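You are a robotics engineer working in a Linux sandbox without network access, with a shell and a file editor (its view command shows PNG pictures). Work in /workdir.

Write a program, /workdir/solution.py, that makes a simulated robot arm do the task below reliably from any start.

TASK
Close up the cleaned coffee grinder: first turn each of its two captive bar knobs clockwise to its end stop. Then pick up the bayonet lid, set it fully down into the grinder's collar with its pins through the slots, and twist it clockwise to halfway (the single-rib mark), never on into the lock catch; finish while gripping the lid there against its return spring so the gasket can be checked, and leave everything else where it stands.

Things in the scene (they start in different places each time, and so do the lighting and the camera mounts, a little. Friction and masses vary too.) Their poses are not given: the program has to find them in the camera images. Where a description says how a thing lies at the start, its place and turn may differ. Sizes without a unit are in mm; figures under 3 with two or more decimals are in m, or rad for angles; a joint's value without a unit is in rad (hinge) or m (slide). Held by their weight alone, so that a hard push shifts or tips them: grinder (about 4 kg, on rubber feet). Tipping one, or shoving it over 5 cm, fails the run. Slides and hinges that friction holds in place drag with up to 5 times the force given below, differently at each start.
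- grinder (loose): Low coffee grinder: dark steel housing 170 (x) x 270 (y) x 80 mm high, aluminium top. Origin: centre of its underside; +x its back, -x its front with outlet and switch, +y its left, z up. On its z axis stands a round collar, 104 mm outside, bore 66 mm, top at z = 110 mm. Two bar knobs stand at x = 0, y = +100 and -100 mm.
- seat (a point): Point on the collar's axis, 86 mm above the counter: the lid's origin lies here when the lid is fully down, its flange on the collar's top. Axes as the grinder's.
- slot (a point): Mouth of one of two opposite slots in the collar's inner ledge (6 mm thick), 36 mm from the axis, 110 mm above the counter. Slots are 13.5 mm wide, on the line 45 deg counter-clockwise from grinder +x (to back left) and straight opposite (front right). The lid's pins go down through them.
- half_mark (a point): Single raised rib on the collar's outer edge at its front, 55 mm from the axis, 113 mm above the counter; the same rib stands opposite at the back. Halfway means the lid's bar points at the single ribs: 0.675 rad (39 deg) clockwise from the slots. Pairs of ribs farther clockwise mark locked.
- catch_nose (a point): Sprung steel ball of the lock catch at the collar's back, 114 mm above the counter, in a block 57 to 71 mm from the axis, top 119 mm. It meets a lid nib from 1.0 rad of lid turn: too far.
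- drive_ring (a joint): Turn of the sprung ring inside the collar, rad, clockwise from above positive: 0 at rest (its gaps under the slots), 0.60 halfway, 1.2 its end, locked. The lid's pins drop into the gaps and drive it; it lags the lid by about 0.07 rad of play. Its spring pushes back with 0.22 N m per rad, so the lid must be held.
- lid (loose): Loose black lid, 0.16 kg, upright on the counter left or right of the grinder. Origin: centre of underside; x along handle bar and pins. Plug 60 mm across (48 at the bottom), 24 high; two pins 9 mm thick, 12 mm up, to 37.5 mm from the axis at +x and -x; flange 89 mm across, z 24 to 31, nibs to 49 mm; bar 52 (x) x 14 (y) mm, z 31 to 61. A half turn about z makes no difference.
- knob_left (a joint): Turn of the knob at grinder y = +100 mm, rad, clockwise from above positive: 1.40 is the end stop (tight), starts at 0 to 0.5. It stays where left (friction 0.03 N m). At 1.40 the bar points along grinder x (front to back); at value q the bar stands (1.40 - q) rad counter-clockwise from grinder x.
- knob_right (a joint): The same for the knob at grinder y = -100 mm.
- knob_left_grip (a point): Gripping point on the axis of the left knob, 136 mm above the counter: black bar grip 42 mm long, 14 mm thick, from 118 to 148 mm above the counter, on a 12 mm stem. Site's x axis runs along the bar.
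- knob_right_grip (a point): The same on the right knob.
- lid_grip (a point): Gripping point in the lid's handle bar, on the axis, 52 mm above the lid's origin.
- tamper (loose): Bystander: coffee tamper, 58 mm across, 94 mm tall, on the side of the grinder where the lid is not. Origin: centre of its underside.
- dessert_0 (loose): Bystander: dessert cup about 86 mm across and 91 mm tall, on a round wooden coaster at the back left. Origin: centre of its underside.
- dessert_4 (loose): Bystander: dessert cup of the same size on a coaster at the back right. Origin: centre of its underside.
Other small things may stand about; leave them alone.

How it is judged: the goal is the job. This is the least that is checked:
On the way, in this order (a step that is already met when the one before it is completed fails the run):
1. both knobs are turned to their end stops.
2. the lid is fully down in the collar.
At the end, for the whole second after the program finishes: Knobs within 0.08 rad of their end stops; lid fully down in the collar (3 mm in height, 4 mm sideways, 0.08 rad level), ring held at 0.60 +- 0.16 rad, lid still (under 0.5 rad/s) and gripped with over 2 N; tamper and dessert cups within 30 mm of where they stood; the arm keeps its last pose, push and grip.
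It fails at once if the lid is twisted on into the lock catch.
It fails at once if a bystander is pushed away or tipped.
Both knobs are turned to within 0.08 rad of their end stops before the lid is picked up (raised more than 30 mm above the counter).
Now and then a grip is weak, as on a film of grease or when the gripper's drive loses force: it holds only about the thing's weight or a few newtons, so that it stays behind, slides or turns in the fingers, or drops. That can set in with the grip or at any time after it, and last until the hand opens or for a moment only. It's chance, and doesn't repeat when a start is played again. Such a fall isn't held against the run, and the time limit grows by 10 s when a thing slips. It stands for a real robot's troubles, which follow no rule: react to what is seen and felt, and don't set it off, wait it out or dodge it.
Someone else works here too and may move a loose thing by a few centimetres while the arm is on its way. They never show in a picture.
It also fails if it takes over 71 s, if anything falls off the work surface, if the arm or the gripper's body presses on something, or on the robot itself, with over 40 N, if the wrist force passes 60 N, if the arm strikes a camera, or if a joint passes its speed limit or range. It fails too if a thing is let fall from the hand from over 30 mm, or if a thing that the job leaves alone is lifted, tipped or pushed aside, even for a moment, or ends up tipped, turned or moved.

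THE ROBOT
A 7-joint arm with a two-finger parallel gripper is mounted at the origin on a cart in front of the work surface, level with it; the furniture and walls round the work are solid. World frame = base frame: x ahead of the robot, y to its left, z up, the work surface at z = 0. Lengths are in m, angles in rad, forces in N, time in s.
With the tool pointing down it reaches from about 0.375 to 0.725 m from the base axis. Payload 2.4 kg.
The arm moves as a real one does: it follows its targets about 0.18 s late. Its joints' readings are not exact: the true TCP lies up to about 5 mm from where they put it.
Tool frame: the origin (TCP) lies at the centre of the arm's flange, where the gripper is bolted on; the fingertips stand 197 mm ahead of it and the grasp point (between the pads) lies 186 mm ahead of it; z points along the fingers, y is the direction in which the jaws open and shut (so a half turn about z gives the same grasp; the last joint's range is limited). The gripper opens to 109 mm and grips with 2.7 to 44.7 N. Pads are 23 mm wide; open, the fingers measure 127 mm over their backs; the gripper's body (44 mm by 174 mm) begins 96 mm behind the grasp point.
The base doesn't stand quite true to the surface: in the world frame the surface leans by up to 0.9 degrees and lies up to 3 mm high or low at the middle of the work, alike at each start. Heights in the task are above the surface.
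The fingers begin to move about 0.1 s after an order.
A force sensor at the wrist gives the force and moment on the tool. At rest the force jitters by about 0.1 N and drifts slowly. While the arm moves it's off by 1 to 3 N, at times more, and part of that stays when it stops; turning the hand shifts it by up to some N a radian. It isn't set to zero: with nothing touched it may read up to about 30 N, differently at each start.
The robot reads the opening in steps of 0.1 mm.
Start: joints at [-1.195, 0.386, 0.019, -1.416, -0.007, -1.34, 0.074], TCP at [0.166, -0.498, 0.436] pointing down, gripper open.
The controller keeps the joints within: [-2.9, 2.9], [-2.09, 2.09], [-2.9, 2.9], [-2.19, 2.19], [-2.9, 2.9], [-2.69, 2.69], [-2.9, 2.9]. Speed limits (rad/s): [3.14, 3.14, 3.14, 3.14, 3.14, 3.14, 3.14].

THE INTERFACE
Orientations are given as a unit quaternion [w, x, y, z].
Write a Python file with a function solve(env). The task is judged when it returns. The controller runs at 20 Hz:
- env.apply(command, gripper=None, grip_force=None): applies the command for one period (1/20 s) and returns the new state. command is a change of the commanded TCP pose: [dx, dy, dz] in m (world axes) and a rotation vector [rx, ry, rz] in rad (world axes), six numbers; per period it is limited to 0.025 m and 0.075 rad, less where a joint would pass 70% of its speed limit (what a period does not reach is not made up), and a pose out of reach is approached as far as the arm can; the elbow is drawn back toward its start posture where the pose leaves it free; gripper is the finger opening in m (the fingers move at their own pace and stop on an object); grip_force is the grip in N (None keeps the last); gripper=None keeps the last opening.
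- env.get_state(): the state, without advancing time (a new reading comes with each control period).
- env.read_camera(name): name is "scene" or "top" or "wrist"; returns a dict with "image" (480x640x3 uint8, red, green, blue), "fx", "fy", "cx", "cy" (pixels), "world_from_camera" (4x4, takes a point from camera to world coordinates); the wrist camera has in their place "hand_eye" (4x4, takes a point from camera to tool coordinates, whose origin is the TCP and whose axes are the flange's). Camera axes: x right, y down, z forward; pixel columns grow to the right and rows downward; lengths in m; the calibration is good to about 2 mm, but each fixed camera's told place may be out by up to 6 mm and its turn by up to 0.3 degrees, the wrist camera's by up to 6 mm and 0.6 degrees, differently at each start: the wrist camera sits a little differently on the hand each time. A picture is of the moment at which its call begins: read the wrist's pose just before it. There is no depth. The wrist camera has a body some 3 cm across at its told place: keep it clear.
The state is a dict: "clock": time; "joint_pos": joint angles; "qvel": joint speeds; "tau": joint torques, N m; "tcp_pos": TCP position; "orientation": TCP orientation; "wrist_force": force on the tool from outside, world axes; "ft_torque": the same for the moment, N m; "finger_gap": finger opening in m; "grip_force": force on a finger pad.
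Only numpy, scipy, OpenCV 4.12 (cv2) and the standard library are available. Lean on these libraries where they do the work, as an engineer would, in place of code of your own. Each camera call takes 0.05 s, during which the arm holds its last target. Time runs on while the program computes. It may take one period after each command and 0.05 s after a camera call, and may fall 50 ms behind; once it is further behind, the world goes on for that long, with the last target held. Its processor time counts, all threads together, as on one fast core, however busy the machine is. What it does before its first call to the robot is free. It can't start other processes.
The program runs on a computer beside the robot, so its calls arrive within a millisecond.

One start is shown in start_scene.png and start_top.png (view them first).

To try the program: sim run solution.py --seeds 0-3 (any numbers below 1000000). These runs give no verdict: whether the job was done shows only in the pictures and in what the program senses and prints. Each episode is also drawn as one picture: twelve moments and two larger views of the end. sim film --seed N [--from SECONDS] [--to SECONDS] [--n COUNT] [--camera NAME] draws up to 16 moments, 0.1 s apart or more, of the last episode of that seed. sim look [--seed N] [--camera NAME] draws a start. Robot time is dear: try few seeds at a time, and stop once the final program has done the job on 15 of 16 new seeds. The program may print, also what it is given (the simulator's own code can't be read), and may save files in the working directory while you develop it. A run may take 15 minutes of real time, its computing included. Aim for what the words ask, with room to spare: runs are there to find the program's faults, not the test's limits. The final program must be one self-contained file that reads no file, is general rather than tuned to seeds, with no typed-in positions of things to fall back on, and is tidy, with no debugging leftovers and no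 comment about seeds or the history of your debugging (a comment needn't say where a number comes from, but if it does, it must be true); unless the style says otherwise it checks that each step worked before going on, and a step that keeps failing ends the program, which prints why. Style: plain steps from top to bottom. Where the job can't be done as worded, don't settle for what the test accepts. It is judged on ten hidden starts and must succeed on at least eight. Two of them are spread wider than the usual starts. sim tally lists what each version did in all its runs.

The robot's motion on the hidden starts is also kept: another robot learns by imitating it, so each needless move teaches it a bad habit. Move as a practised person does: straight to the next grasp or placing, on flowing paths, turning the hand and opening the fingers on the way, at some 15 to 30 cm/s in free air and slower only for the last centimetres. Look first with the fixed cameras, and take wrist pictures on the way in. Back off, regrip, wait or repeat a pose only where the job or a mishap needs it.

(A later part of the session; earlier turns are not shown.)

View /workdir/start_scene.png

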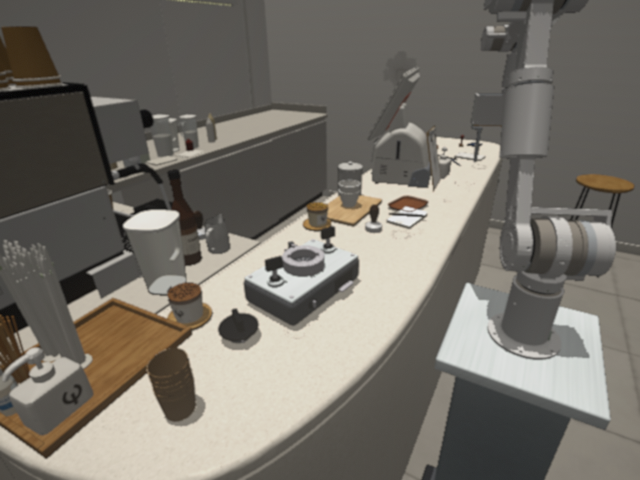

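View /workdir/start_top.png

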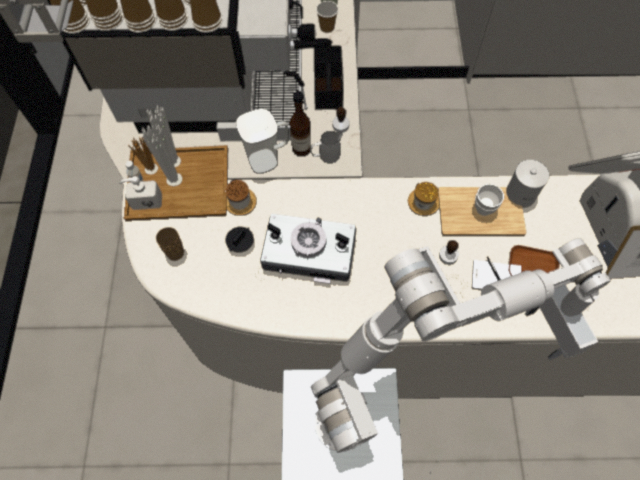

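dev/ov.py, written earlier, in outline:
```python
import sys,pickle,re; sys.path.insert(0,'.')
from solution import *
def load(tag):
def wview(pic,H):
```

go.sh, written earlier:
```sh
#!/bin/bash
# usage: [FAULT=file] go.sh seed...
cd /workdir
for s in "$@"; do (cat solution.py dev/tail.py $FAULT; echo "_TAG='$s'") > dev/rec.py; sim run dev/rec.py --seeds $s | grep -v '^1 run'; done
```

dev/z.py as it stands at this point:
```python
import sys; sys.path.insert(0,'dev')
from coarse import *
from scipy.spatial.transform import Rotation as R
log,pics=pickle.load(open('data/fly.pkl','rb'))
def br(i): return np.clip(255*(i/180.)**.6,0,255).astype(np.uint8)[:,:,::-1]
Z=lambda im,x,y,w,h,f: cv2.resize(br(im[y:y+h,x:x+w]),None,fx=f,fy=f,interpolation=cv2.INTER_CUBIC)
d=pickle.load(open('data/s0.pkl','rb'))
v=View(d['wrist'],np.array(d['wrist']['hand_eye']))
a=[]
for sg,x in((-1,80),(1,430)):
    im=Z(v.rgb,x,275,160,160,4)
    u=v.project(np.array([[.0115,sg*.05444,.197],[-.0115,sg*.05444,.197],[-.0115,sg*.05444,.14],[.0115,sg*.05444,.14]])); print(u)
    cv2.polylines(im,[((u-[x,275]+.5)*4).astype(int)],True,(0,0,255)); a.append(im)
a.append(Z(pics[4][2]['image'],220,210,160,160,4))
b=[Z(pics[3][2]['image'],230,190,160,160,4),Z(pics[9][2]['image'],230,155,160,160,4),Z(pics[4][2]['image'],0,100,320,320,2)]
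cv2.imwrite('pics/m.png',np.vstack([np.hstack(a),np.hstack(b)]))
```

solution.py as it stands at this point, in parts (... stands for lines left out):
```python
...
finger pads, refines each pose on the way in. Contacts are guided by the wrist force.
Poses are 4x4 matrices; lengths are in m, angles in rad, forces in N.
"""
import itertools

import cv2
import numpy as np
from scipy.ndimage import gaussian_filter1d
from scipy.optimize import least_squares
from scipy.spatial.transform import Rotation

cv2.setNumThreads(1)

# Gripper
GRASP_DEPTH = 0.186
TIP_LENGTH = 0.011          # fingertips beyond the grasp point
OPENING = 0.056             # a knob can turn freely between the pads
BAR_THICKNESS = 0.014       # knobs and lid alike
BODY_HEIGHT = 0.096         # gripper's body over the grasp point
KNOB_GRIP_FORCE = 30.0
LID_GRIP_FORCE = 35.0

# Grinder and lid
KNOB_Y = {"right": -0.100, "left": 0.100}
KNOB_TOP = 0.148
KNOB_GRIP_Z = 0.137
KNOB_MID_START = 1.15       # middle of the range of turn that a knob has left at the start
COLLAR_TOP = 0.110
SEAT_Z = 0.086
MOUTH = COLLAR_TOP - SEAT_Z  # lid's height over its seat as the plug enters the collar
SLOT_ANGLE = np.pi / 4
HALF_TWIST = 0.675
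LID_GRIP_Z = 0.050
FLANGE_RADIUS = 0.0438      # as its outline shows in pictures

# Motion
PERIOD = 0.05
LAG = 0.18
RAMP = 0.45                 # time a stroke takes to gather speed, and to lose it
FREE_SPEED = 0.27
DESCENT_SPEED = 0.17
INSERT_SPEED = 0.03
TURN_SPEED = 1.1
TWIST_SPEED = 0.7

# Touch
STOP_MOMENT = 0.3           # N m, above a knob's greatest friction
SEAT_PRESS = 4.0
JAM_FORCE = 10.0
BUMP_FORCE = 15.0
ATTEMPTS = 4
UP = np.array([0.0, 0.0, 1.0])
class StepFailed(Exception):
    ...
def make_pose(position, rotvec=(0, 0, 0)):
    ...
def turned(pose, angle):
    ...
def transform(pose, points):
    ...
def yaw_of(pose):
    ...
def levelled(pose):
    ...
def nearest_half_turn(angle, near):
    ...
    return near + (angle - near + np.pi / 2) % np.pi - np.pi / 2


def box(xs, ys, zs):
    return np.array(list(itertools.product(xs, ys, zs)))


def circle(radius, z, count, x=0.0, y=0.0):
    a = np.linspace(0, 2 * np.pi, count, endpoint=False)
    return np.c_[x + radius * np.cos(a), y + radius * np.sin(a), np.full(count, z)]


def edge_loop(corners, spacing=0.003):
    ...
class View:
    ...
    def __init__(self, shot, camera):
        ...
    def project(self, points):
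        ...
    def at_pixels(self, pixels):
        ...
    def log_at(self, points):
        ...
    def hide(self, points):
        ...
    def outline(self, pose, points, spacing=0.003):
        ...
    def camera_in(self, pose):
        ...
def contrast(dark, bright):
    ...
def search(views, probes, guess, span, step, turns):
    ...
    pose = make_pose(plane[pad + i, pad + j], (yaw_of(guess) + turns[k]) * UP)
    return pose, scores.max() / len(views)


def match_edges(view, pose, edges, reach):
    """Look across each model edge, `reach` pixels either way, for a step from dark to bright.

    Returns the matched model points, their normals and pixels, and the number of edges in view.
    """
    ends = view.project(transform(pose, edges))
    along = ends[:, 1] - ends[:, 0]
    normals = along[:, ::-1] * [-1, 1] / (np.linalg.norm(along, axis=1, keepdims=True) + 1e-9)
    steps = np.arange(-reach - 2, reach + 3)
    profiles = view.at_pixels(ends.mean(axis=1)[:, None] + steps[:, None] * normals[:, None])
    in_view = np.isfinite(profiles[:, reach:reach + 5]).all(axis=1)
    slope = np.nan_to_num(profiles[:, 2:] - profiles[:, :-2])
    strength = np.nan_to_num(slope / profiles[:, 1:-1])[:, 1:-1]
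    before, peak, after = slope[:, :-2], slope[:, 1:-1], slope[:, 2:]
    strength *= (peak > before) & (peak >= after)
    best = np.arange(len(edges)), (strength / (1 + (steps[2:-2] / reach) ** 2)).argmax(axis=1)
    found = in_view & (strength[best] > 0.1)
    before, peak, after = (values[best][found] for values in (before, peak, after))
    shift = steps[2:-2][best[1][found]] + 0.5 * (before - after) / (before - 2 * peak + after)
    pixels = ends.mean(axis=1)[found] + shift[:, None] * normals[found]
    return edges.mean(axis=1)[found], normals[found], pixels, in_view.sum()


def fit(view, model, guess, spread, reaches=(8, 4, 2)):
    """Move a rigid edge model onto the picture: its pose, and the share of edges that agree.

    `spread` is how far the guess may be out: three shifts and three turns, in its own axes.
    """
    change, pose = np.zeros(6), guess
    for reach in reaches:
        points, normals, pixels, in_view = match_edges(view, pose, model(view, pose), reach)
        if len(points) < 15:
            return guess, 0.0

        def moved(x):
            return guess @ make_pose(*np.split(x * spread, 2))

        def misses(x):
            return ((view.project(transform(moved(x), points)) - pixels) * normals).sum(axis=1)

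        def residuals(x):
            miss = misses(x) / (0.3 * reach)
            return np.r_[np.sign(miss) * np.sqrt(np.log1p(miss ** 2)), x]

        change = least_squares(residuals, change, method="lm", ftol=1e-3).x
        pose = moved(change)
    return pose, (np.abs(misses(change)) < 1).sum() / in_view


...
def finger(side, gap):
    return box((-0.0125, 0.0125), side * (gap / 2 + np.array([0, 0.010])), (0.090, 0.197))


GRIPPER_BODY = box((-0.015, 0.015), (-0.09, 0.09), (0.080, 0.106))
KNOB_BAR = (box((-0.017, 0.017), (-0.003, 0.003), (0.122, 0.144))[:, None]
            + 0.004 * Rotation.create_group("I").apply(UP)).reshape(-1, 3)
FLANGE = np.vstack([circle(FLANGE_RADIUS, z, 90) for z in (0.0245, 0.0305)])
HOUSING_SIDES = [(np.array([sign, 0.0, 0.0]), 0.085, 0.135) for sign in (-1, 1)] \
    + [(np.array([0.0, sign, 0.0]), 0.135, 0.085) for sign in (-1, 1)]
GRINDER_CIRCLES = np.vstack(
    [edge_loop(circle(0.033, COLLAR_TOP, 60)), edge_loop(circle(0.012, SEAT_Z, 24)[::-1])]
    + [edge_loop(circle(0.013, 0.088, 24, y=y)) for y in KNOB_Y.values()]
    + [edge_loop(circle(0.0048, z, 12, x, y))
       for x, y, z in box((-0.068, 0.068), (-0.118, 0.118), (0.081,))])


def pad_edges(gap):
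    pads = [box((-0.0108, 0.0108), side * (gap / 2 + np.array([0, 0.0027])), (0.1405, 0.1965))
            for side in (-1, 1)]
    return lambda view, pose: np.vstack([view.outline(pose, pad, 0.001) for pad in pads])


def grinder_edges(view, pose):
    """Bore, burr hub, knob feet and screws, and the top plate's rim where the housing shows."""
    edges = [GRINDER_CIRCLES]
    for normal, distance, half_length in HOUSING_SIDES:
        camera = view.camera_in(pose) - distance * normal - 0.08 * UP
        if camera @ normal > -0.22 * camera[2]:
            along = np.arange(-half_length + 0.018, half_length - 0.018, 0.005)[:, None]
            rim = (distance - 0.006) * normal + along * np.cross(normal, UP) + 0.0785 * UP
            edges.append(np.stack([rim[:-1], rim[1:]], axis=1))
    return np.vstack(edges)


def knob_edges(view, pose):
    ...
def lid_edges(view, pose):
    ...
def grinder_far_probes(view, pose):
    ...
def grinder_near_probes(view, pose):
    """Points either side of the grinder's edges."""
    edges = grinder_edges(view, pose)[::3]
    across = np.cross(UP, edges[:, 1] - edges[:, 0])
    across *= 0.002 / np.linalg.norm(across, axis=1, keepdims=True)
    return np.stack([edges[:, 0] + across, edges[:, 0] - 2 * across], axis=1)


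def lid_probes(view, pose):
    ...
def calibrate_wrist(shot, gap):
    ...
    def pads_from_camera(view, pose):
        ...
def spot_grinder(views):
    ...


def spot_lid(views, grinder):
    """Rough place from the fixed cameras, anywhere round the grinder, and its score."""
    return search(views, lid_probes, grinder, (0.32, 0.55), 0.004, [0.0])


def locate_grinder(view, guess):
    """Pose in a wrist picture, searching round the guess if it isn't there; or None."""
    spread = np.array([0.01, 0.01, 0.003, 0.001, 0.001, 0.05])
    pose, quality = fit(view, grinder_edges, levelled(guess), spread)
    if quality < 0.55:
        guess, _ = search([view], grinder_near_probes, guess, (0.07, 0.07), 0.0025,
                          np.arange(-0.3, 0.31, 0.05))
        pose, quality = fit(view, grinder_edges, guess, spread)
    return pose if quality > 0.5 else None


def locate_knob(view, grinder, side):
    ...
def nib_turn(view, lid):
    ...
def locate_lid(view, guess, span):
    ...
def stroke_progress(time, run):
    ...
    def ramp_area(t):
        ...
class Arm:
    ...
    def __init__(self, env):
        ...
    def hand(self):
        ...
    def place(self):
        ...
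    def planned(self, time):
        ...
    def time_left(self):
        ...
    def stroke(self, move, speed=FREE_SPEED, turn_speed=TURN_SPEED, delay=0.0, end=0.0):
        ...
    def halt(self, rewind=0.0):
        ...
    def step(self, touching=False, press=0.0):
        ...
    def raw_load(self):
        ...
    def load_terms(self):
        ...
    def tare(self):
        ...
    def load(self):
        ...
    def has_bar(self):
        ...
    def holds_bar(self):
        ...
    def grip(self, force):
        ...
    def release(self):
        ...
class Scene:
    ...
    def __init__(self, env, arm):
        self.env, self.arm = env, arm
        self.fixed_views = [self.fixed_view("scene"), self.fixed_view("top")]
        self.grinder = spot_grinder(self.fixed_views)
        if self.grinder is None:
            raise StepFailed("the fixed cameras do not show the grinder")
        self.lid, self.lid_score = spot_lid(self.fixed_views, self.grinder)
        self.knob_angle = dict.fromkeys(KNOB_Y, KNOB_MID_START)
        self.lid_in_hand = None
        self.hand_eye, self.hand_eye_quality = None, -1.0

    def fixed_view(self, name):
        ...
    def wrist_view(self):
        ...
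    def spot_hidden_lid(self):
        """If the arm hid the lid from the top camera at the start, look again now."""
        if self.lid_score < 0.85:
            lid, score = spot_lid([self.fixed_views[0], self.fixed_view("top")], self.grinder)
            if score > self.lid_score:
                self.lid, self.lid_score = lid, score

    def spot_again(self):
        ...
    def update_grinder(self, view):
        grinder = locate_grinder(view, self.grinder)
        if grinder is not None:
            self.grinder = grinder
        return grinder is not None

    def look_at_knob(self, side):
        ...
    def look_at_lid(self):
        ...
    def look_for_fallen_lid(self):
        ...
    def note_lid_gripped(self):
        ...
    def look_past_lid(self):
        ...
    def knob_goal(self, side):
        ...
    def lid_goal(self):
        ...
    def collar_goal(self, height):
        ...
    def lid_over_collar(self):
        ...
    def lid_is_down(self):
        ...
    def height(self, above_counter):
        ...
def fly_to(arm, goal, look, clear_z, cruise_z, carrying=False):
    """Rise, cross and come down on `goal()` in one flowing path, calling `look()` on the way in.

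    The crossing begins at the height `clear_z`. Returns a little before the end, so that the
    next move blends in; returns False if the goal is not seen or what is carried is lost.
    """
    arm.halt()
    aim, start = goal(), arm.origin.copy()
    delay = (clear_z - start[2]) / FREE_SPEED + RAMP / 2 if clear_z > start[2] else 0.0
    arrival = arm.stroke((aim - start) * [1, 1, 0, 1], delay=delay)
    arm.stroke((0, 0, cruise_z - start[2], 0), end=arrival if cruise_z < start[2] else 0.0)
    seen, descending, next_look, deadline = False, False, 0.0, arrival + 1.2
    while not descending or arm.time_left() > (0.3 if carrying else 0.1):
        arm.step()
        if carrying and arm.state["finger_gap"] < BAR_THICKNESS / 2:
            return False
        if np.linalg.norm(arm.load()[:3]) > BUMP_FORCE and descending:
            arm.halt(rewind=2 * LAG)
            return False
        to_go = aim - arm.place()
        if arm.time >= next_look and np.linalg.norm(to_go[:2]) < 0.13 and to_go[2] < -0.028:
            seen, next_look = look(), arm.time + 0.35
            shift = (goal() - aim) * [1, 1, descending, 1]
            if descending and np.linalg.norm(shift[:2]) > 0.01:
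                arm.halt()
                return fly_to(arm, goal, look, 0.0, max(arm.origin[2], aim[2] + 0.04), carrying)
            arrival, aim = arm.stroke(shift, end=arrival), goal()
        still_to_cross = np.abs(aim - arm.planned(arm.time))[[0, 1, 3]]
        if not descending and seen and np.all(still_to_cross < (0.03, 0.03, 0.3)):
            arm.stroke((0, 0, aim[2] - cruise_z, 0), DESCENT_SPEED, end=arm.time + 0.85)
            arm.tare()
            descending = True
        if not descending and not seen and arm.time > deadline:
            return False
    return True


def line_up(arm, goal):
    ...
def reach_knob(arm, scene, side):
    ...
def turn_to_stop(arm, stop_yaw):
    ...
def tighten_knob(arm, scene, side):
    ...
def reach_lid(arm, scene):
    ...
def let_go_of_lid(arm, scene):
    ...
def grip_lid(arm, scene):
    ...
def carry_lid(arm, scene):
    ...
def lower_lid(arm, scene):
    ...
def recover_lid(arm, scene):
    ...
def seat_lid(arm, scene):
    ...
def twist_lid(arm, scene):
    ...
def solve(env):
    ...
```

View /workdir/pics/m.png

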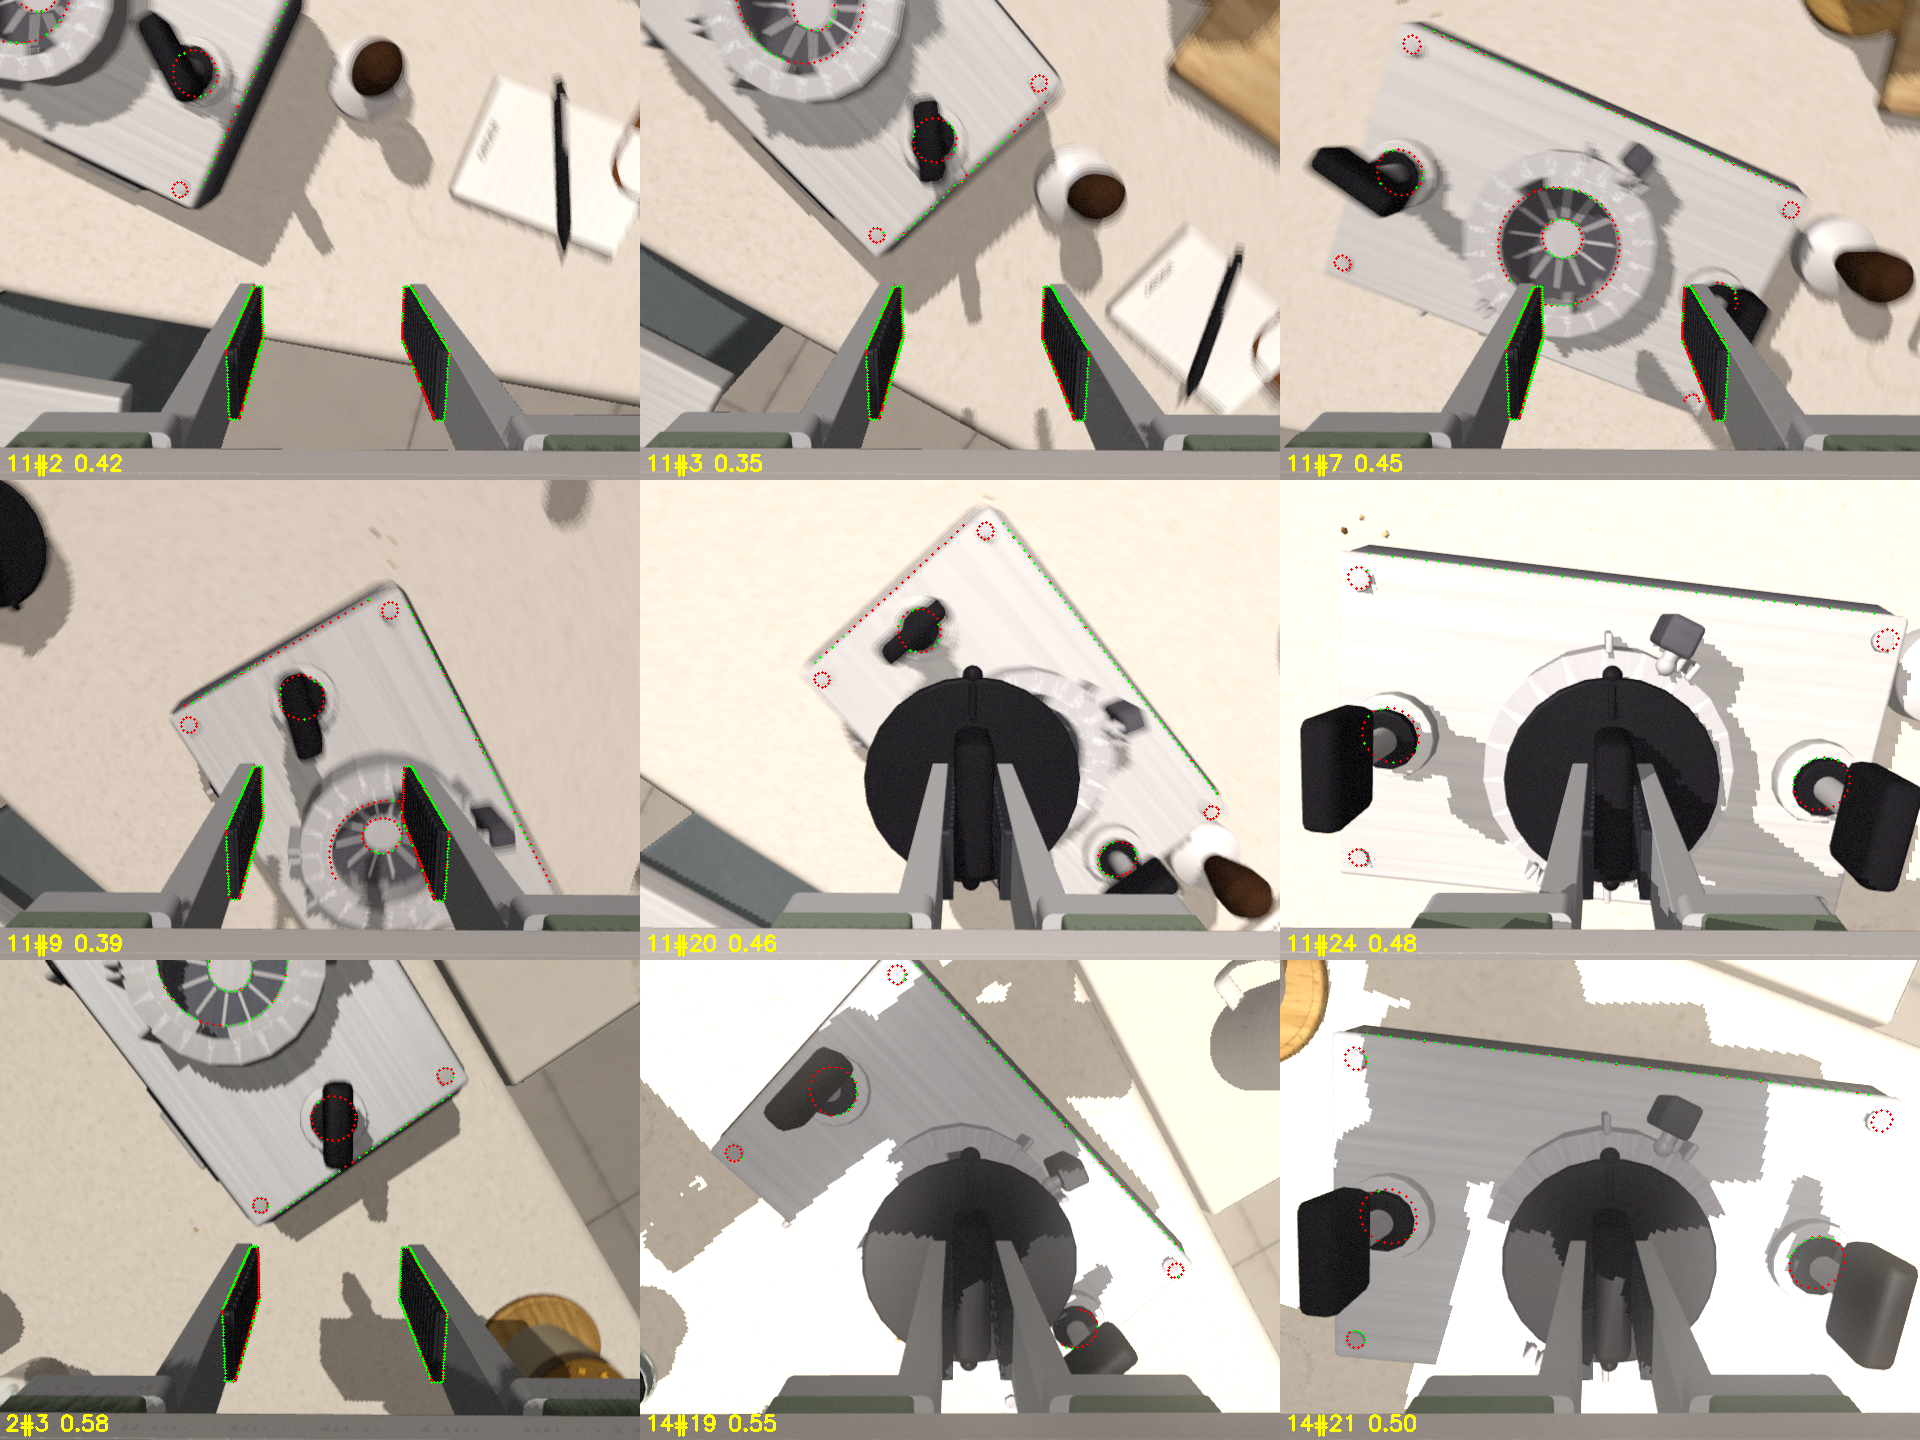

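```bash
cd /workdir; cat > dev/geo.py <<'E'
import sys; sys.path.insert(0,'dev')
from ov import *
import solution as S
np.set_printoptions(precision=2,suppress=True,linewidth=200)
S.GRINDER_CIRCLES=S.GRINDER_CIRCLES[:84]
V=[]
for tag in '0 2 6 14 11'.split():
    ev,log,pics,H,g=load(tag)
    for i,p in enumerate(pics[:12]):
        if p[0]=='wrist' and (tag!='11' or i in(5,6,11)):
            v,h=wview(p,H); pose,q=fit(v,grinder_edges,g,np.array([0.01, 0.01, 0.003, 0.003, 0.003, 0.05]))
            if q>.75: V.append((v,pose))
print(len(V))
def cal(model,p0):
    p=np.array(p0,float)
    for reach in (6,3,3,2):
        M=[]
        for v,pose in V:
            e=v.outline(pose,model(p),.002); P,n,px,iv=match_edges(v,pose,e,reach); M.append((n,px,iv))
        def res(p): return np.concatenate([(v.project(transform(pose,model(p)))@n.T).max(0)-(px*n).sum(1) for (v,pose),(n,px,_) in zip(V,M)]+[(p-p0)*.1])
        r=least_squares(res,p,loss='cauchy',f_scale=.7);p=r.x
    print(p,np.median(abs(r.fun)),(abs(r.fun)<1).sum()/sum(m[2] for m in M))
for y in(-.1,.1): cal(lambda p:np.vstack([circle(p[0]/1e3,z/1e3,24,y=y) for z in p[1:]]),[13,84,92])
cal(lambda p:transform(turned(np.eye(4),p[0]/100),box(p[1:3],(-p[3],p[3]),p[4:])/1e3),[-32,57,71,7,80,119])
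for tag,i in(('11',3),('11',5),('0',4),('2',3)):
    ev,log,pics,H,g=load(tag); im=pics[i][2]['image'].max(2)
    print(im[310,250:272],im[310,395:415]); print(im[168,268:315])
E
OPENBLAS_NUM_THREADS=1 python3 dev/geo.py
```

```text
40
[13.82 93.89 93.11] 0.6065779939638958 0.5069306930693069
[13.48 92.17 95.67] 0.8706810678082775 0.4331983805668016
[-33.58  57.19  70.08   6.14  79.51 118.36] 0.281633093962121 0.826201448321264
[ 20  24  17  23  12  23  13  17  17   6  16   9  82 140 137 130 122 114 105 102 102 103] [154 155 154 155 156 155 154  83  32  13  18  14  19  15  18  19   6  23  13  23]
[142 126 108  98  95  94  92  91  88  92  83  49  17  20  21  21  17  19  15  22  21  22  20  26  23  20  23  17  22  21  20  25  20  12  16  15  11  46  58  63  79  93  94  94  94  90  93]
[ 23  25  21  22  11  25  20  14  23  17  17  20  71 123 128 119 106  97  84  78  73  82] [103 102 101 100 101  89  67  37  20   9  11  12  16  14  21  18  13  13  16  25]
[150 144 138 135 135 135 136 136 135 136 136 136 134 129 121 110  95  91  94  94  95  94  97  94  93  95  94  93  94  92  91  93  93  92  90  89  92  91  91  92  91  95  94  91  95  94  92]
[15 14 17  7 14 16 16 17 10 12 64 71 67 65 71 71 71 70 72 70 72 69] [70 70 71 69 68 68 70 54 24 18 15 10  8 16 13 11 15  6 20 15]
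[122 120 124 123 146 150 152 132 120 121 122 124 122 123 124 124 126 117 111  95  75  75  72  73  72  73  70  71  72  73  73  72  75  73  74 107 135 141 141 138 139 138 140 139 140 140 140]
[ 21  13  11   8  15  13  13  11  12  72 135 142 143 142 141 143 141 142 141 143 142 143] [141 142 142 143 143  75  23  14  20  19  16  14  17  19   3  21  13  17  27  19]
[135 137 136 136 137 136 136 132 134 134 132 136 136 135 136 132 134 134 134 135 135 135 136 135 135 135 134 133 134 135 135 137 128 107 117 126 133 132 131 133 132 133 127  87  33  16  19]
```

```bash
cd /workdir; cat > dev/geo2.py <<'E'
exec(open('dev/geo.py').read().split('def cal')[0])
out=[]
for v,pose in V[::3]:
    for y in(-.1,.1):
        c=v.project(transform(pose,[0,y,.09]))
        if 50<c[0]<590 and 50<c[1]<330 and np.isfinite(v.at_pixels(c[None])):
            x0,y0=(c-45).astype(int); im=cv2.cvtColor(cv2.resize(np.nan_to_num(v.brightness[y0:y0+90,x0:x0+90])**.5*17,None,fx=4,fy=4).clip(0,255).astype(np.uint8),cv2.COLOR_GRAY2BGR)
            for p in v.project(transform(pose,circle(.0137,.093,24,y=y))): cv2.circle(im,tuple(((p-[x0,y0]+.5)*4).astype(int)),2,(0,0,255),-1)
            out.append(im)
out=out[:10]
P=[]
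for tag in '0 2 6 14 11'.split():
    ev,log,pics,H,g=load(tag); d=pickle.load(open(f'data/s{tag}.pkl','rb'))
    P.append((H,[(View(p[2],H),p[1]['finger_gap']) for p in pics if p[0]=='wrist' and p[1]['finger_gap']>.055][:8]+[(View(d['wrist'],H),d['s']['finger_gap'])]*4))
    v,gap=P[-1][1][1]; im=cv2.cvtColor(cv2.resize(v.brightness[270:430,380:460]**.5*17,None,fx=4.5,fy=4.5).clip(0,255).astype(np.uint8),cv2.COLOR_GRAY2BGR)
    for p in v.project(pad_edges(gap)(v,np.eye(4)).mean(1)): cv2.circle(im,tuple(((p-[380,270]+.5)*4.5).astype(int)),1,(0,0,255),-1)
    out.append(im)
cv2.imwrite('pics/m.png',np.vstack([np.hstack(out[i:i+5]) for i in(0,5,10)]))
pad=lambda p,side,gap: box((-p[0],p[0]),side*(gap*500+p[1:3]),(p[3],196.5))/1e3
T=lambda p,k: make_pose(p[4+6*k:7+6*k]/1e3,p[7+6*k:10+6*k]/1e3)
p=np.r_[10.8,0,2.7,140.5,np.zeros(30)]
for it in range(3):
    M=[(k,v,gap,side,*match_edges(v,T(p,k),v.outline(T(p,k),pad(p,side,gap),.001),3)) for k,(H,L) in enumerate(P) for v,gap in L for side in(-1,1)]
    r=least_squares(lambda p:np.concatenate([(v.project(transform(T(p,k),pad(p,side,gap)))@n.T).max(0)-(px*n).sum(1) for k,v,gap,side,_,n,px,iv in M]+[p[4:]*.05]),p,loss='cauchy',f_scale=.7);p=r.x
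    print(p[:4],np.median(abs(r.fun)),(abs(r.fun)<1).mean())
told=np.array(pics[2][2]['hand_eye'])
for k,(H,L) in enumerate(P):
    for X in H,np.linalg.inv(T(p,k))@H: print((X-told)[:3,3]*1e3,Rotation.from_matrix((X@np.linalg.inv(told))[:3,:3]).as_rotvec()*1e3,end='  |  ')
    print()
E
OPENBLAS_NUM_THREADS=1 python3 dev/geo2.py
```

View /workdir/pics/m.png

```text
40
[ 10.72  -0.23   2.82 139.95] 0.14413473633919693 0.9882431805290569
[ 10.71  -0.24   2.83 140.03] 0.1257809978283717 0.9888190436933223
[ 10.73  -0.24   2.85 140.05] 0.12440073520690476 0.9888877295492488
[ 3.6  -3.93  3.3 ] [-8.48  3.22  3.9 ]  |  [ 3.75 -4.01  2.85] [-8.72  2.12  3.2 ]  |  
[ 4.73 -2.02  0.93] [ 1.38  1.61 -4.57]  |  [ 4.33 -1.37  0.1 ] [ 5.55  4.87 -3.1 ]  |  
[ 0.4  -3.3   5.97] [-3.54  5.06  2.32]  |  [ 0.79 -3.26  5.57] [-3.45  2.49  2.77]  |  
[ 3.33 -3.17  2.91] [-4.18 -0.71 -0.58]  |  [ 3.53 -3.26  2.4 ] [-4.94 -1.52 -0.47]  |  
[ 4.36 -1.49 -0.34] [8.82 4.29 1.91]  |  [ 5.06 -1.44 -0.92] [ 9.92  1.49 -0.27]  |
```

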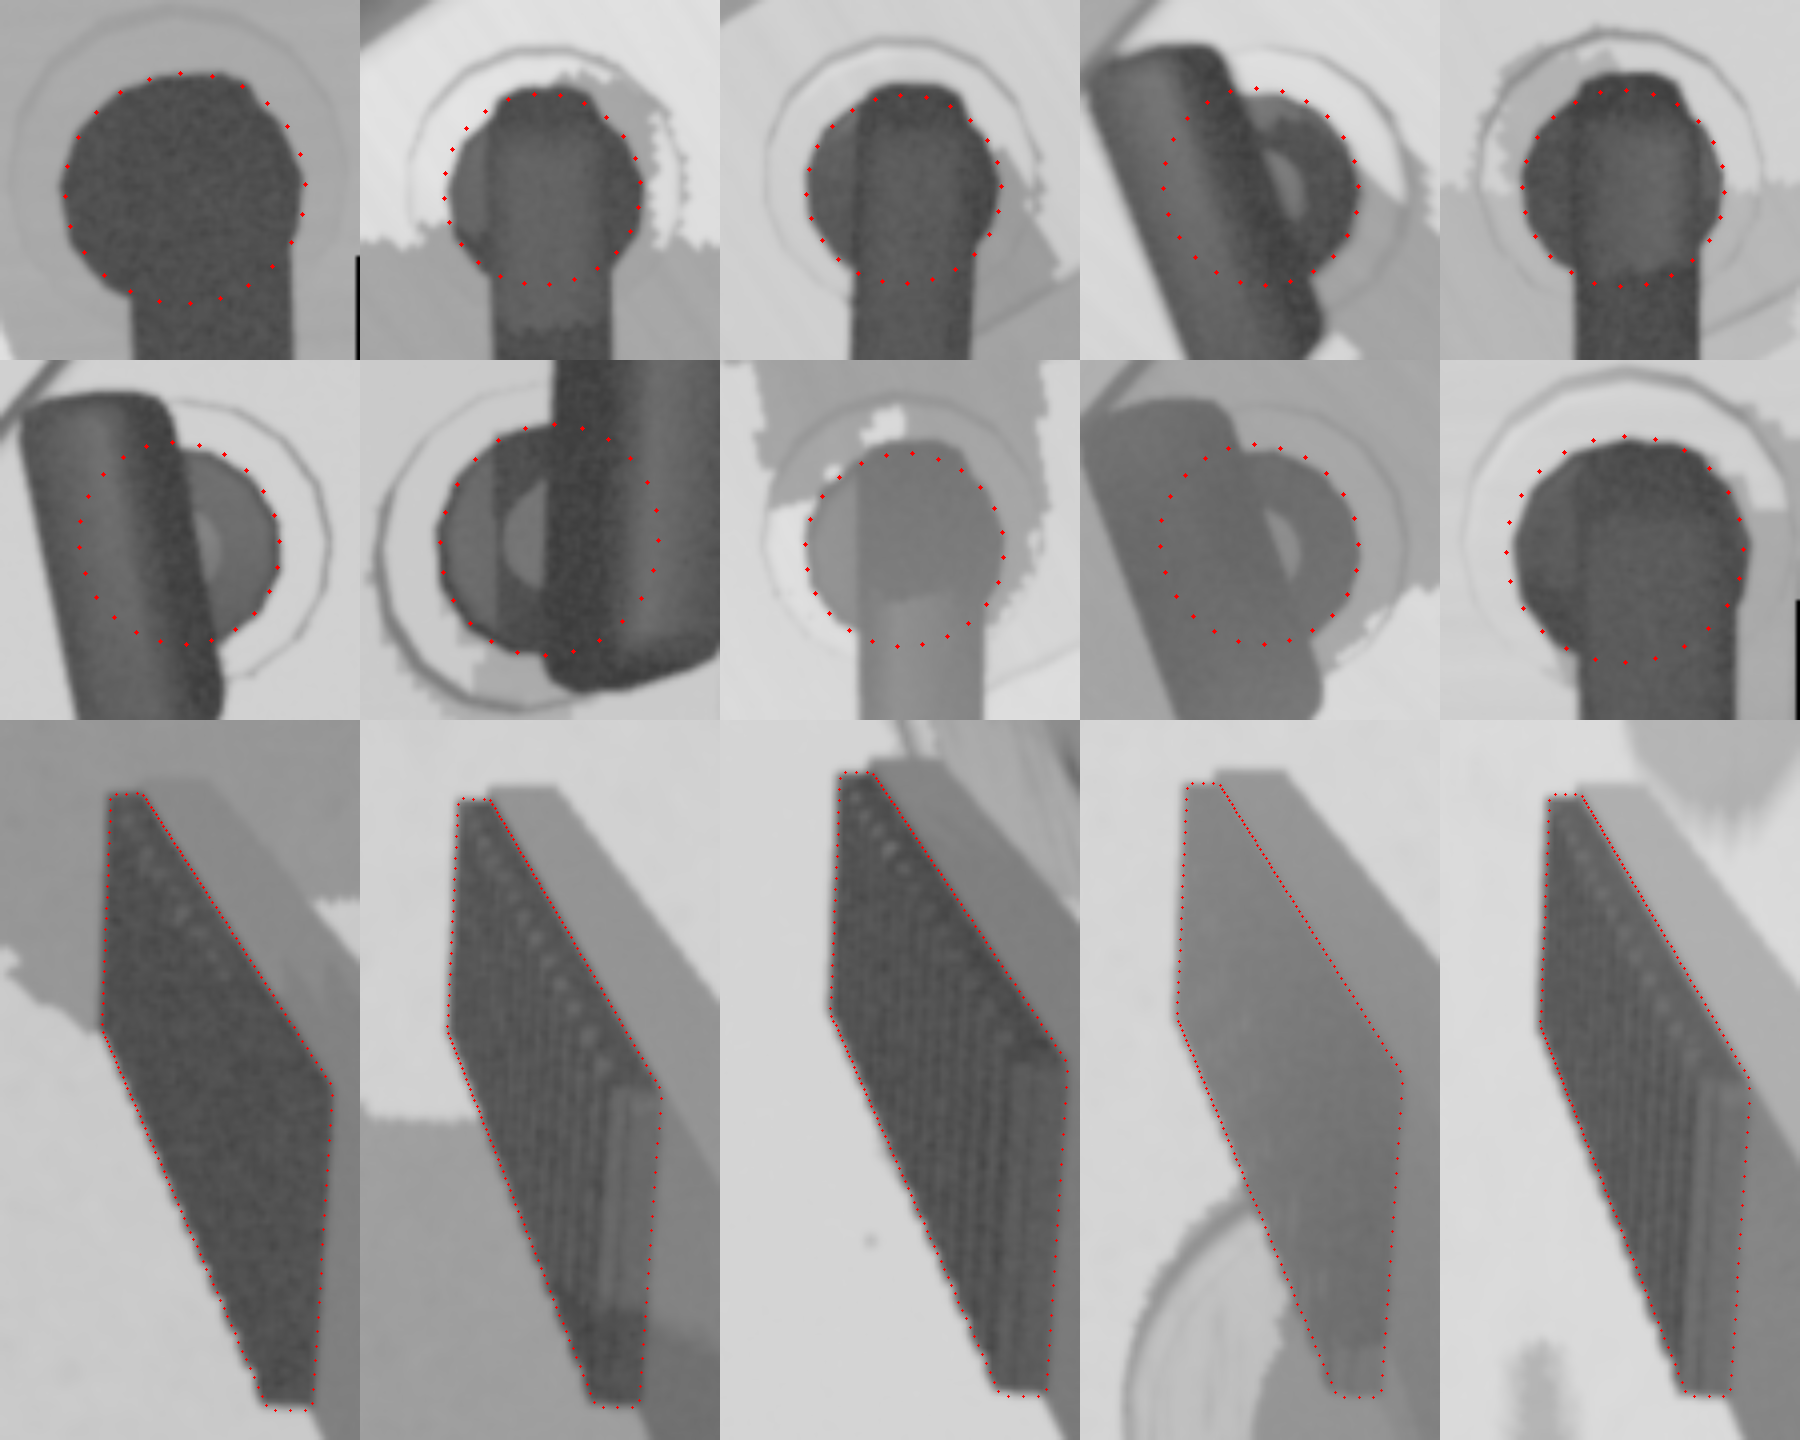

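```bash
cd /workdir; cat > dev/ed.py <<'E'
s=open('/workdir/solution.py').read()
def rep(a,b):
    global s
    assert s.count(a)==1,(s.count(a),a); s=s.replace(a,b)
def between(a,b,new):
    global s
    i=s.index(a); j=s.index(b,i); s=s[:i]+new+s[j:]
def save(): open('/workdir/solution.py','w').write(s)
E
python3 - <<'E'
exec(open('dev/ed.py').read())
between("GRINDER_CIRCLES =","def grinder_edges",'''CATCH_BLOCK = transform(turned(np.eye(4), -0.336),
                        box((0.0572, 0.0701), (-0.0061, 0.0061), (0.080, 0.1184)))
GRINDER_CIRCLES = np.vstack(
    [edge_loop(circle(0.033, COLLAR_TOP, 60)), edge_loop(circle(0.012, SEAT_Z, 24)[::-1])]
    + [edge_loop(circle(0.0136, 0.0935, 24, y)) for y in KNOB_Y.values()])


def pad_edges(gap):
    across = gap / 2 + np.array([-0.00024, 0.00285])
    pads = [box((-0.0107, 0.0107), side * across, (0.140, 0.1965)) for side in (-1, 1)]
    return lambda view, pose: np.vstack([view.outline(pose, pad, 0.001) for pad in pads])


''')
rep("count, x=0.0, y=0.0","count, y=0.0"); rep("np.c_[x + radius","np.c_[radius")
rep('''knob feet and screws, and the top plate's rim where the housing shows."""
    edges = [GRINDER_CIRCLES]''','''knob feet, catch block, and the top's rim where the housing shows."""
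    edges = [GRINDER_CIRCLES, view.outline(pose, CATCH_BLOCK, 0.002)]''')
rep("Returns the matched model points, their normals and pixels, and the number of edges in view.","Returns the matched model points, their normals and pixels, and the normals of all in view.")
rep("pixels, in_view.sum()","pixels, normals[in_view]")
rep("    return pose, (np.abs(misses(change)) < 1).sum() / in_view",'''    agreeing = normals[np.abs(misses(change)) < 1.7]
    return pose, eigvalsh(agreeing.T @ agreeing, in_view.T @ in_view + 2 * np.eye(2))[0]''')
rep('''its pose, and the share of edges that agree.

''','''its pose, and the fit's quality.

    The quality is the share of edges that agree, in the direction where that share is least.
''')
rep("from scipy.ndimage","from scipy.linalg import eigvalsh\nfrom scipy.ndimage")
rep("reaches=(8, 4, 2)","reaches=(10, 5, 3)")
rep("if self.lid_score < 0.85","if self.lid_score < 0.8")
rep("KNOB_MID_START = 1.15       # middle of the range of turn that a knob has left at the start","KNOB_TURN_GUESS = 1.1       # turn that a knob has left to its stop, until it is seen")
rep("KNOB_MID_START","KNOB_TURN_GUESS")
save()
E
cat > dev/stress.py <<'E'
import sys,time; sys.path.insert(0,'dev')
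from ov import *
import solution as S
np.set_printoptions(precision=1,suppress=True,linewidth=200)
rng=np.random.default_rng(0); sp=np.array([0.01, 0.01, 0.003, 0.001, 0.001, 0.05]); tot=np.zeros(3)
for tag in sys.argv[1:]:
    ev,log,pics,H,g=load(tag)
    print(tag,[round(calibrate_wrist(p,s['finger_gap'])[1],2).item() for n,s,p in pics[2:5]])
    for i in sorted({int(re.search(r'#(\d+)',e).group(1)) for e in ev if 'locate_grinder' in e}):
        v,h=wview(pics[i],H); pose,q=fit(v,grinder_edges,g,sp); false=[0]; c=np.zeros(3)
        for k in range(14):
            gs=g@make_pose((*rng.uniform(-1,1,2)*(.015 if k%2 else .045),0),rng.uniform(-1,1)*(.05 if k%2 else .2)*UP)
            p2,q2=fit(v,grinder_edges,gs,sp); bad=lambda p:np.linalg.norm((p-g)[:2,3])>.003 or abs(yaw_of(p)-yaw_of(g))>.025
            if bad(p2): false.append(q2)
            p3=locate_grinder(v,gs); c[1 if p3 is None else 2 if bad(p3) else 0]+=1
        tot+=c
        print('  ',i,'q %.2f false %.2f'%(q,max(false)),np.r_[(pose-g)[:3,3],yaw_of(pose)-yaw_of(g)]*1e3,c,'LID' if pics[i][1]['finger_gap']<.02 else '')
print(tot)
E
OPENBLAS_NUM_THREADS=1 python3 dev/stress.py 0 2 6 11 14
```

```text
0 [0.96, 0.96, 0.96]
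/workdir/solution.py:295: RuntimeWarning: divide by zero encountered in divide
  across *= 0.002 / np.linalg.norm(across, axis=1, keepdims=True)
/workdir/solution.py:295: RuntimeWarning: invalid value encountered in multiply
  across *= 0.002 / np.linalg.norm(across, axis=1, keepdims=True)
/workdir/solution.py:172: RuntimeWarning: invalid value encountered in cast
  for cells, heights in zip(pad + np.round(offsets / step).astype(int), pairs[..., 2]):
Traceback (most recent call last):
  File "/workdir/dev/stress.py", line 15, in <module>
    p3=locate_grinder(v,gs); c[1 if p3 is None else 2 if bad(p3) else 0]+=1
  File "/workdir/solution.py", line 340, in locate_grinder
    guess, _ = search([view], grinder_near_probes, guess, (0.07, 0.07), 0.0025,
               ~~~~~~^^^^^^^^^^^^^^^^^^^^^^^^^^^^^^^^^^^^^^^^^^^^^^^^^^^^^^^^^^
  File "/workdir/solution.py", line 173, in search
    votes += contrast(*(layers[z][i:i + rows, j:j + columns]
             ~~~~~~~~^^^^^^^^^^^^^^^^^^^^^^^^^^^^^^^^^^^^^^^
  File "/workdir/solution.py", line 173, in <genexpr>
    votes += contrast(*(layers[z][i:i + rows, j:j + columns]
                        ~~~~~~^^^
KeyError: np.float64(nan)
```

```bash
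cd /workdir; python3 - <<'E'
exec(open('dev/ed.py').read())
rep('''    """Points either side of the grinder's edges."""
    edges = grinder_edges(view, pose)[::3]
''','''    """Points either side of the grinder's level edges."""
    edges = grinder_edges(view, pose)
    edges = edges[edges[:, 0, 2] == edges[:, 1, 2]][::3]
''')
save()
E
OPENBLAS_NUM_THREADS=1 python3 dev/stress.py 0 2 6 11 14
```

```text
0 [0.96, 0.96, 0.96]
   2 q 0.39 false 0.49 [ 0.  -1.4  3.9  0.6] [ 0. 13.  1.] 
   3 q 0.71 false 0.12 [ 0.  -0.2  0.   1. ] [14.  0.  0.] 
   4 q 0.78 false 0.19 [ 0.1 -0.3  1.   1. ] [13.  0.  1.] 
   5 q 0.84 false 0.33 [ 0.3 -0.9  0.3  2.6] [13.  1.  0.] 
   6 q 0.78 false 0.24 [ 0.2 -0.3 -0.2  1.8] [14.  0.  0.] 
   7 q 0.74 false 0.20 [0.1 0.2 0.6 2.7] [14.  0.  0.] 
   8 q 0.83 false 0.50 [-0.   0.7  0.6  1.5] [14.  0.  0.] 
   9 q 0.81 false 0.15 [-0.  -0.   0.3  1.6] [14.  0.  0.] 
   16 q 0.68 false 0.32 [-0.8  0.1  0.7  1.6] [14.  0.  0.] LID
   17 q 0.67 false 0.13 [ 0.1  0.   0.4 -0.2] [13.  1.  0.] LID
   18 q 0.66 false 0.18 [ 0.1 -0.4 -0.4  1.8] [13.  1.  0.] LID
   19 q 0.49 false 0.23 [ 0.3 -0.2 -0.9  1.3] [5. 9. 0.] LID
2 [0.96, 0.96, 0.96]
   2 q 0.74 false 0.20 [0.2 0.4 1.3 1.7] [14.  0.  0.] 
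   3 q 0.68 false 0.17 [ 0.3  0.8 -0.8  1.6] [14.  0.  0.] 
   4 q 0.81 false 0.12 [ 0.5 -0.1  0.3 -4.7] [14.  0.  0.] 
   5 q 0.89 false 0.18 [ 0.3 -0.5 -0.1 -0.9] [14.  0.  0.] 
   6 q 0.82 false 0.16 [-0.2  0.4  0.3  2.6] [14.  0.  0.] 
   7 q 0.83 false 0.24 [-0.3  1.1  0.9  1.6] [14.  0.  0.] 
   8 q 0.84 false 0.19 [-0.8  1.2  0.4 -1.3] [14.  0.  0.] 
   9 q 0.81 false 0.21 [-0.9  0.1  0.  -2.5] [14.  0.  0.] 
   16 q 0.76 false 0.12 [ 0.5  0.5 -0.7 -3.6] [11.  2.  1.] LID
   17 q 0.87 false 0.15 [ 0.3  0.4  0.9 -2.5] [14.  0.  0.] LID
   18 q 0.66 false 0.47 [-0.3 -0.4 -0.5 -2.1] [14.  0.  0.] LID
   19 q 0.66 false 0.27 [-0.2 -0.6 -1.1 -1.9] [13.  1.  0.] LID
   20 q 0.56 false 0.24 [-0.2  0.  -1.2 -2.8] [14.  0.  0.] LID
6 [0.96, 0.96, 0.96]
   2 q 0.73 false 0.21 [ 0.2 -0.3  1.3  1.6] [14.  0.  0.] 
   3 q 0.72 false 0.15 [ 0.4  0.  -0.4  1.3] [14.  0.  0.] 
   4 q 0.81 false 0.43 [ 0.5 -0.1  1.  -0.8] [14.  0.  0.] 
   5 q 0.90 false 0.11 [ 0.7 -0.3  0.1  0.6] [14.  0.  0.] 
   6 q 0.88 false 0.22 [ 0.3 -0.1  0.4 -0.1] [14.  0.  0.] 
   7 q 0.86 false 0.17 [0.  0.4 0.5 0.1] [14.  0.  0.] 
   8 q 0.82 false 0.23 [-0.3  0.6  0.3  0.1] [14.  0.  0.] 
   9 q 0.81 false 0.17 [-0.2  0.2  0.  -0.7] [14.  0.  0.] 
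   18 q 0.82 false 0.16 [-0.3 -0.4  0.4 -1.7] [14.  0.  0.] LID
   19 q 0.77 false 0.23 [ 0.3 -0.3 -0.8  4.3] [14.  0.  0.] LID
   20 q 0.64 false 0.29 [ 0.2 -0.4 -0.3  0.1] [13.  1.  0.] LID
   21 q 0.80 false 0.35 [ 0.2 -0.4 -0.8  0.1] [14.  0.  0.] LID
   22 q 0.39 false 0.18 [ 0.2  0.4  1.2 -0.9] [ 1. 13.  0.] LID
11 [0.96, 0.96, 0.96]
   2 q 0.42 false 0.35 [-0.1  0.9  4.4  0.1] [ 0. 14.  0.] 
   3 q 0.49 false 0.13 [ 0.7  2.5 -2.6 13.4] [4. 8. 2.] 
   4 q 0.75 false 0.13 [ 1.   1.  -0.3  4.1] [14.  0.  0.] 
   5 q 0.82 false 0.24 [ 1.5 -0.1 -0.7 -4.5] [14.  0.  0.] 
   6 q 0.89 false 0.17 [ 0.7 -0.1 -0.1  2.1] [14.  0.  0.] 
   7 q 0.47 false 0.49 [0.6 1.4 0.2 6.9] [ 0. 14.  0.] 
   8 q 0.64 false 0.18 [ 0.5  1.2  0.5 10.4] [14.  0.  0.] 
   9 q 0.48 false 0.48 [0.2 3.9 4.5 4.5] [ 0. 14.  0.] 
   10 q 0.78 false 0.39 [0.3 1.7 1.  6.5] [14.  0.  0.] 
   11 q 0.85 false 0.15 [-0.4  0.5  0.2 -0.4] [14.  0.  0.] 
   19 q 0.56 false 0.33 [-1.2  1.3  1.4 -7.4] [14.  0.  0.] LID
   20 q 0.29 false 0.13 [-0.1 -1.8  0.7  0.3] [ 0. 14.  0.] LID
   21 q 0.63 false 0.34 [ 0.3 -0.1 -0.3  0.8] [14.  0.  0.] LID
   22 q 0.61 false 0.28 [ 0.2 -0.2 -0.8  0.7] [14.  0.  0.] LID
   23 q 0.76 false 0.28 [ 0.  -0.2 -1.2  0.8] [14.  0.  0.] LID
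   24 q 0.41 false 0.17 [ 0.3  0.7  0.7 -0.1] [ 0. 14.  0.] LID
14 [0.96, 0.96, 0.96]
   2 q 0.78 false 0.14 [-0.1 -0.3  1.   3. ] [14.  0.  0.] 
   3 q 0.68 false 0.16 [ 0.4 -0.   0.2  0.6] [14.  0.  0.] 
   4 q 0.79 false 0.21 [0.4 0.  0.7 1.5] [14.  0.  0.] 
   5 q 0.87 false 0.10 [ 0.7 -0.3  0.2  4.1] [14.  0.  0.] 
   6 q 0.78 false 0.11 [ 0.3 -0.   0.6  1.9] [14.  0.  0.] 
   7 q 0.82 false 0.16 [-0.2  0.4  0.7  1. ] [14.  0.  0.] 
   8 q 0.83 false 0.23 [-0.8  0.8  0.9  1.7] [14.  0.  0.] 
   9 q 0.82 false 0.42 [-0.4  0.1  0.2  0.9] [14.  0.  0.] 
   17 q 0.73 false 0.29 [-0.1 -0.4  0.7  5.6] [14.  0.  0.] LID
   18 q 0.77 false 0.14 [ 0.2 -0.1 -0.4  2.2] [14.  0.  0.] LID
   19 q 0.57 false 0.15 [ 0.2 -0.2 -0.4  1. ] [14.  0.  0.] LID
   20 q 0.66 false 0.16 [ 0.1 -0.2 -0.7  1.2] [13.  1.  0.] LID
   21 q 0.39 false 0.17 [ 0.2  0.5 -1.   0.3] [ 0. 14.  0.] LID
[798. 135.   5.]
```

```bash
cd /workdir; python3 - <<'E'
exec(open('dev/ed.py').read())
rep('''        pose, quality = fit(view, grinder_edges, guess, spread)
    return pose if quality > 0.5 else None''','''        pose, quality = max((pose, quality), fit(view, grinder_edges, guess, spread),
                            key=lambda result: result[1])
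    return pose if quality > 0.42 else None''')
rep('''        still_to_cross = np.abs(aim - arm.planned(arm.time))[[0, 1, 3]]
        if not descending and seen and np.all(still_to_cross < (0.03, 0.03, 0.3)):
''','''        left = aim - arm.planned(arm.time)
        overhead = np.linalg.norm(left[:2]) < 0.6 * (cruise_z - aim[2]) and abs(left[3]) < 0.3
        if not descending and seen and overhead:
''')
rep("DESCENT_SPEED = 0.17","DESCENT_SPEED = 0.19")
save()
E
dev/go.sh 20 21 22 23 24 25
```

```text
seed 20: ran (23.07 s, 0.17 s of it while the program computed)
  peaks (forces smoothed over 0.04 s; joint_speed as a share of its limit): {'wrist_N': 14.34, 'joint_speed': 0.36}; upsets: ['lid was moved 26 mm at 12.0 s']
  printed:
    Done: both knobs are tight and the lid is held at the halfway mark.
seed 20 drawn, picture: /workdir/pics/film_16_20.png
seed 21: ran (21.6 s, 0.1 s of it while the program computed)
  peaks (forces smoothed over 0.04 s; joint_speed as a share of its limit): {'wrist_N': 12.11, 'joint_speed': 0.5}
  printed:
    Done: both knobs are tight and the lid is held at the halfway mark.
seed 21 drawn, picture: /workdir/pics/film_17_21.png
seed 22: ran (20.93 s, 0.13 s of it while the program computed)
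  peaks (forces smoothed over 0.04 s; joint_speed as a share of its limit): {'wrist_N': 11.11, 'joint_speed': 0.48}
  printed:
    Done: both knobs are tight and the lid is held at the halfway mark.
seed 22 drawn, picture: /workdir/pics/film_18_22.png
seed 23: ran (20.96 s, 0.21 s of it while the program computed)
  peaks (forces smoothed over 0.04 s; joint_speed as a share of its limit): {'wrist_N': 9.24, 'joint_speed': 0.33}; upsets: ['lid was moved 27 mm at 1.3 s']
  printed:
    Done: both knobs are tight and the lid is held at the halfway mark.
seed 23 drawn, picture: /workdir/pics/film_19_23.png
seed 24: ran (23.71 s, 0.21 s of it while the program computed)
  peaks (forces smoothed over 0.04 s; joint_speed as a share of its limit): {'wrist_N': 11.04, 'joint_speed': 0.36}; upsets: ['lid was moved 35 mm at 1.8 s']
  printed:
    The lid slipped out of the fingers: fetching it again.
    Done: both knobs are tight and the lid is held at the halfway mark.
seed 24 drawn, picture: /workdir/pics/film_20_24.png
seed 25: ran (22.98 s, 0.18 s of it while the program computed)
  peaks (forces smoothed over 0.04 s; joint_speed as a share of its limit): {'wrist_N': 10.3, 'joint_speed': 0.45}
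  printed:
    Done: both knobs are tight and the lid is held at the halfway mark.
seed 25 drawn, picture: /workdir/pics/film_21_25.png
```

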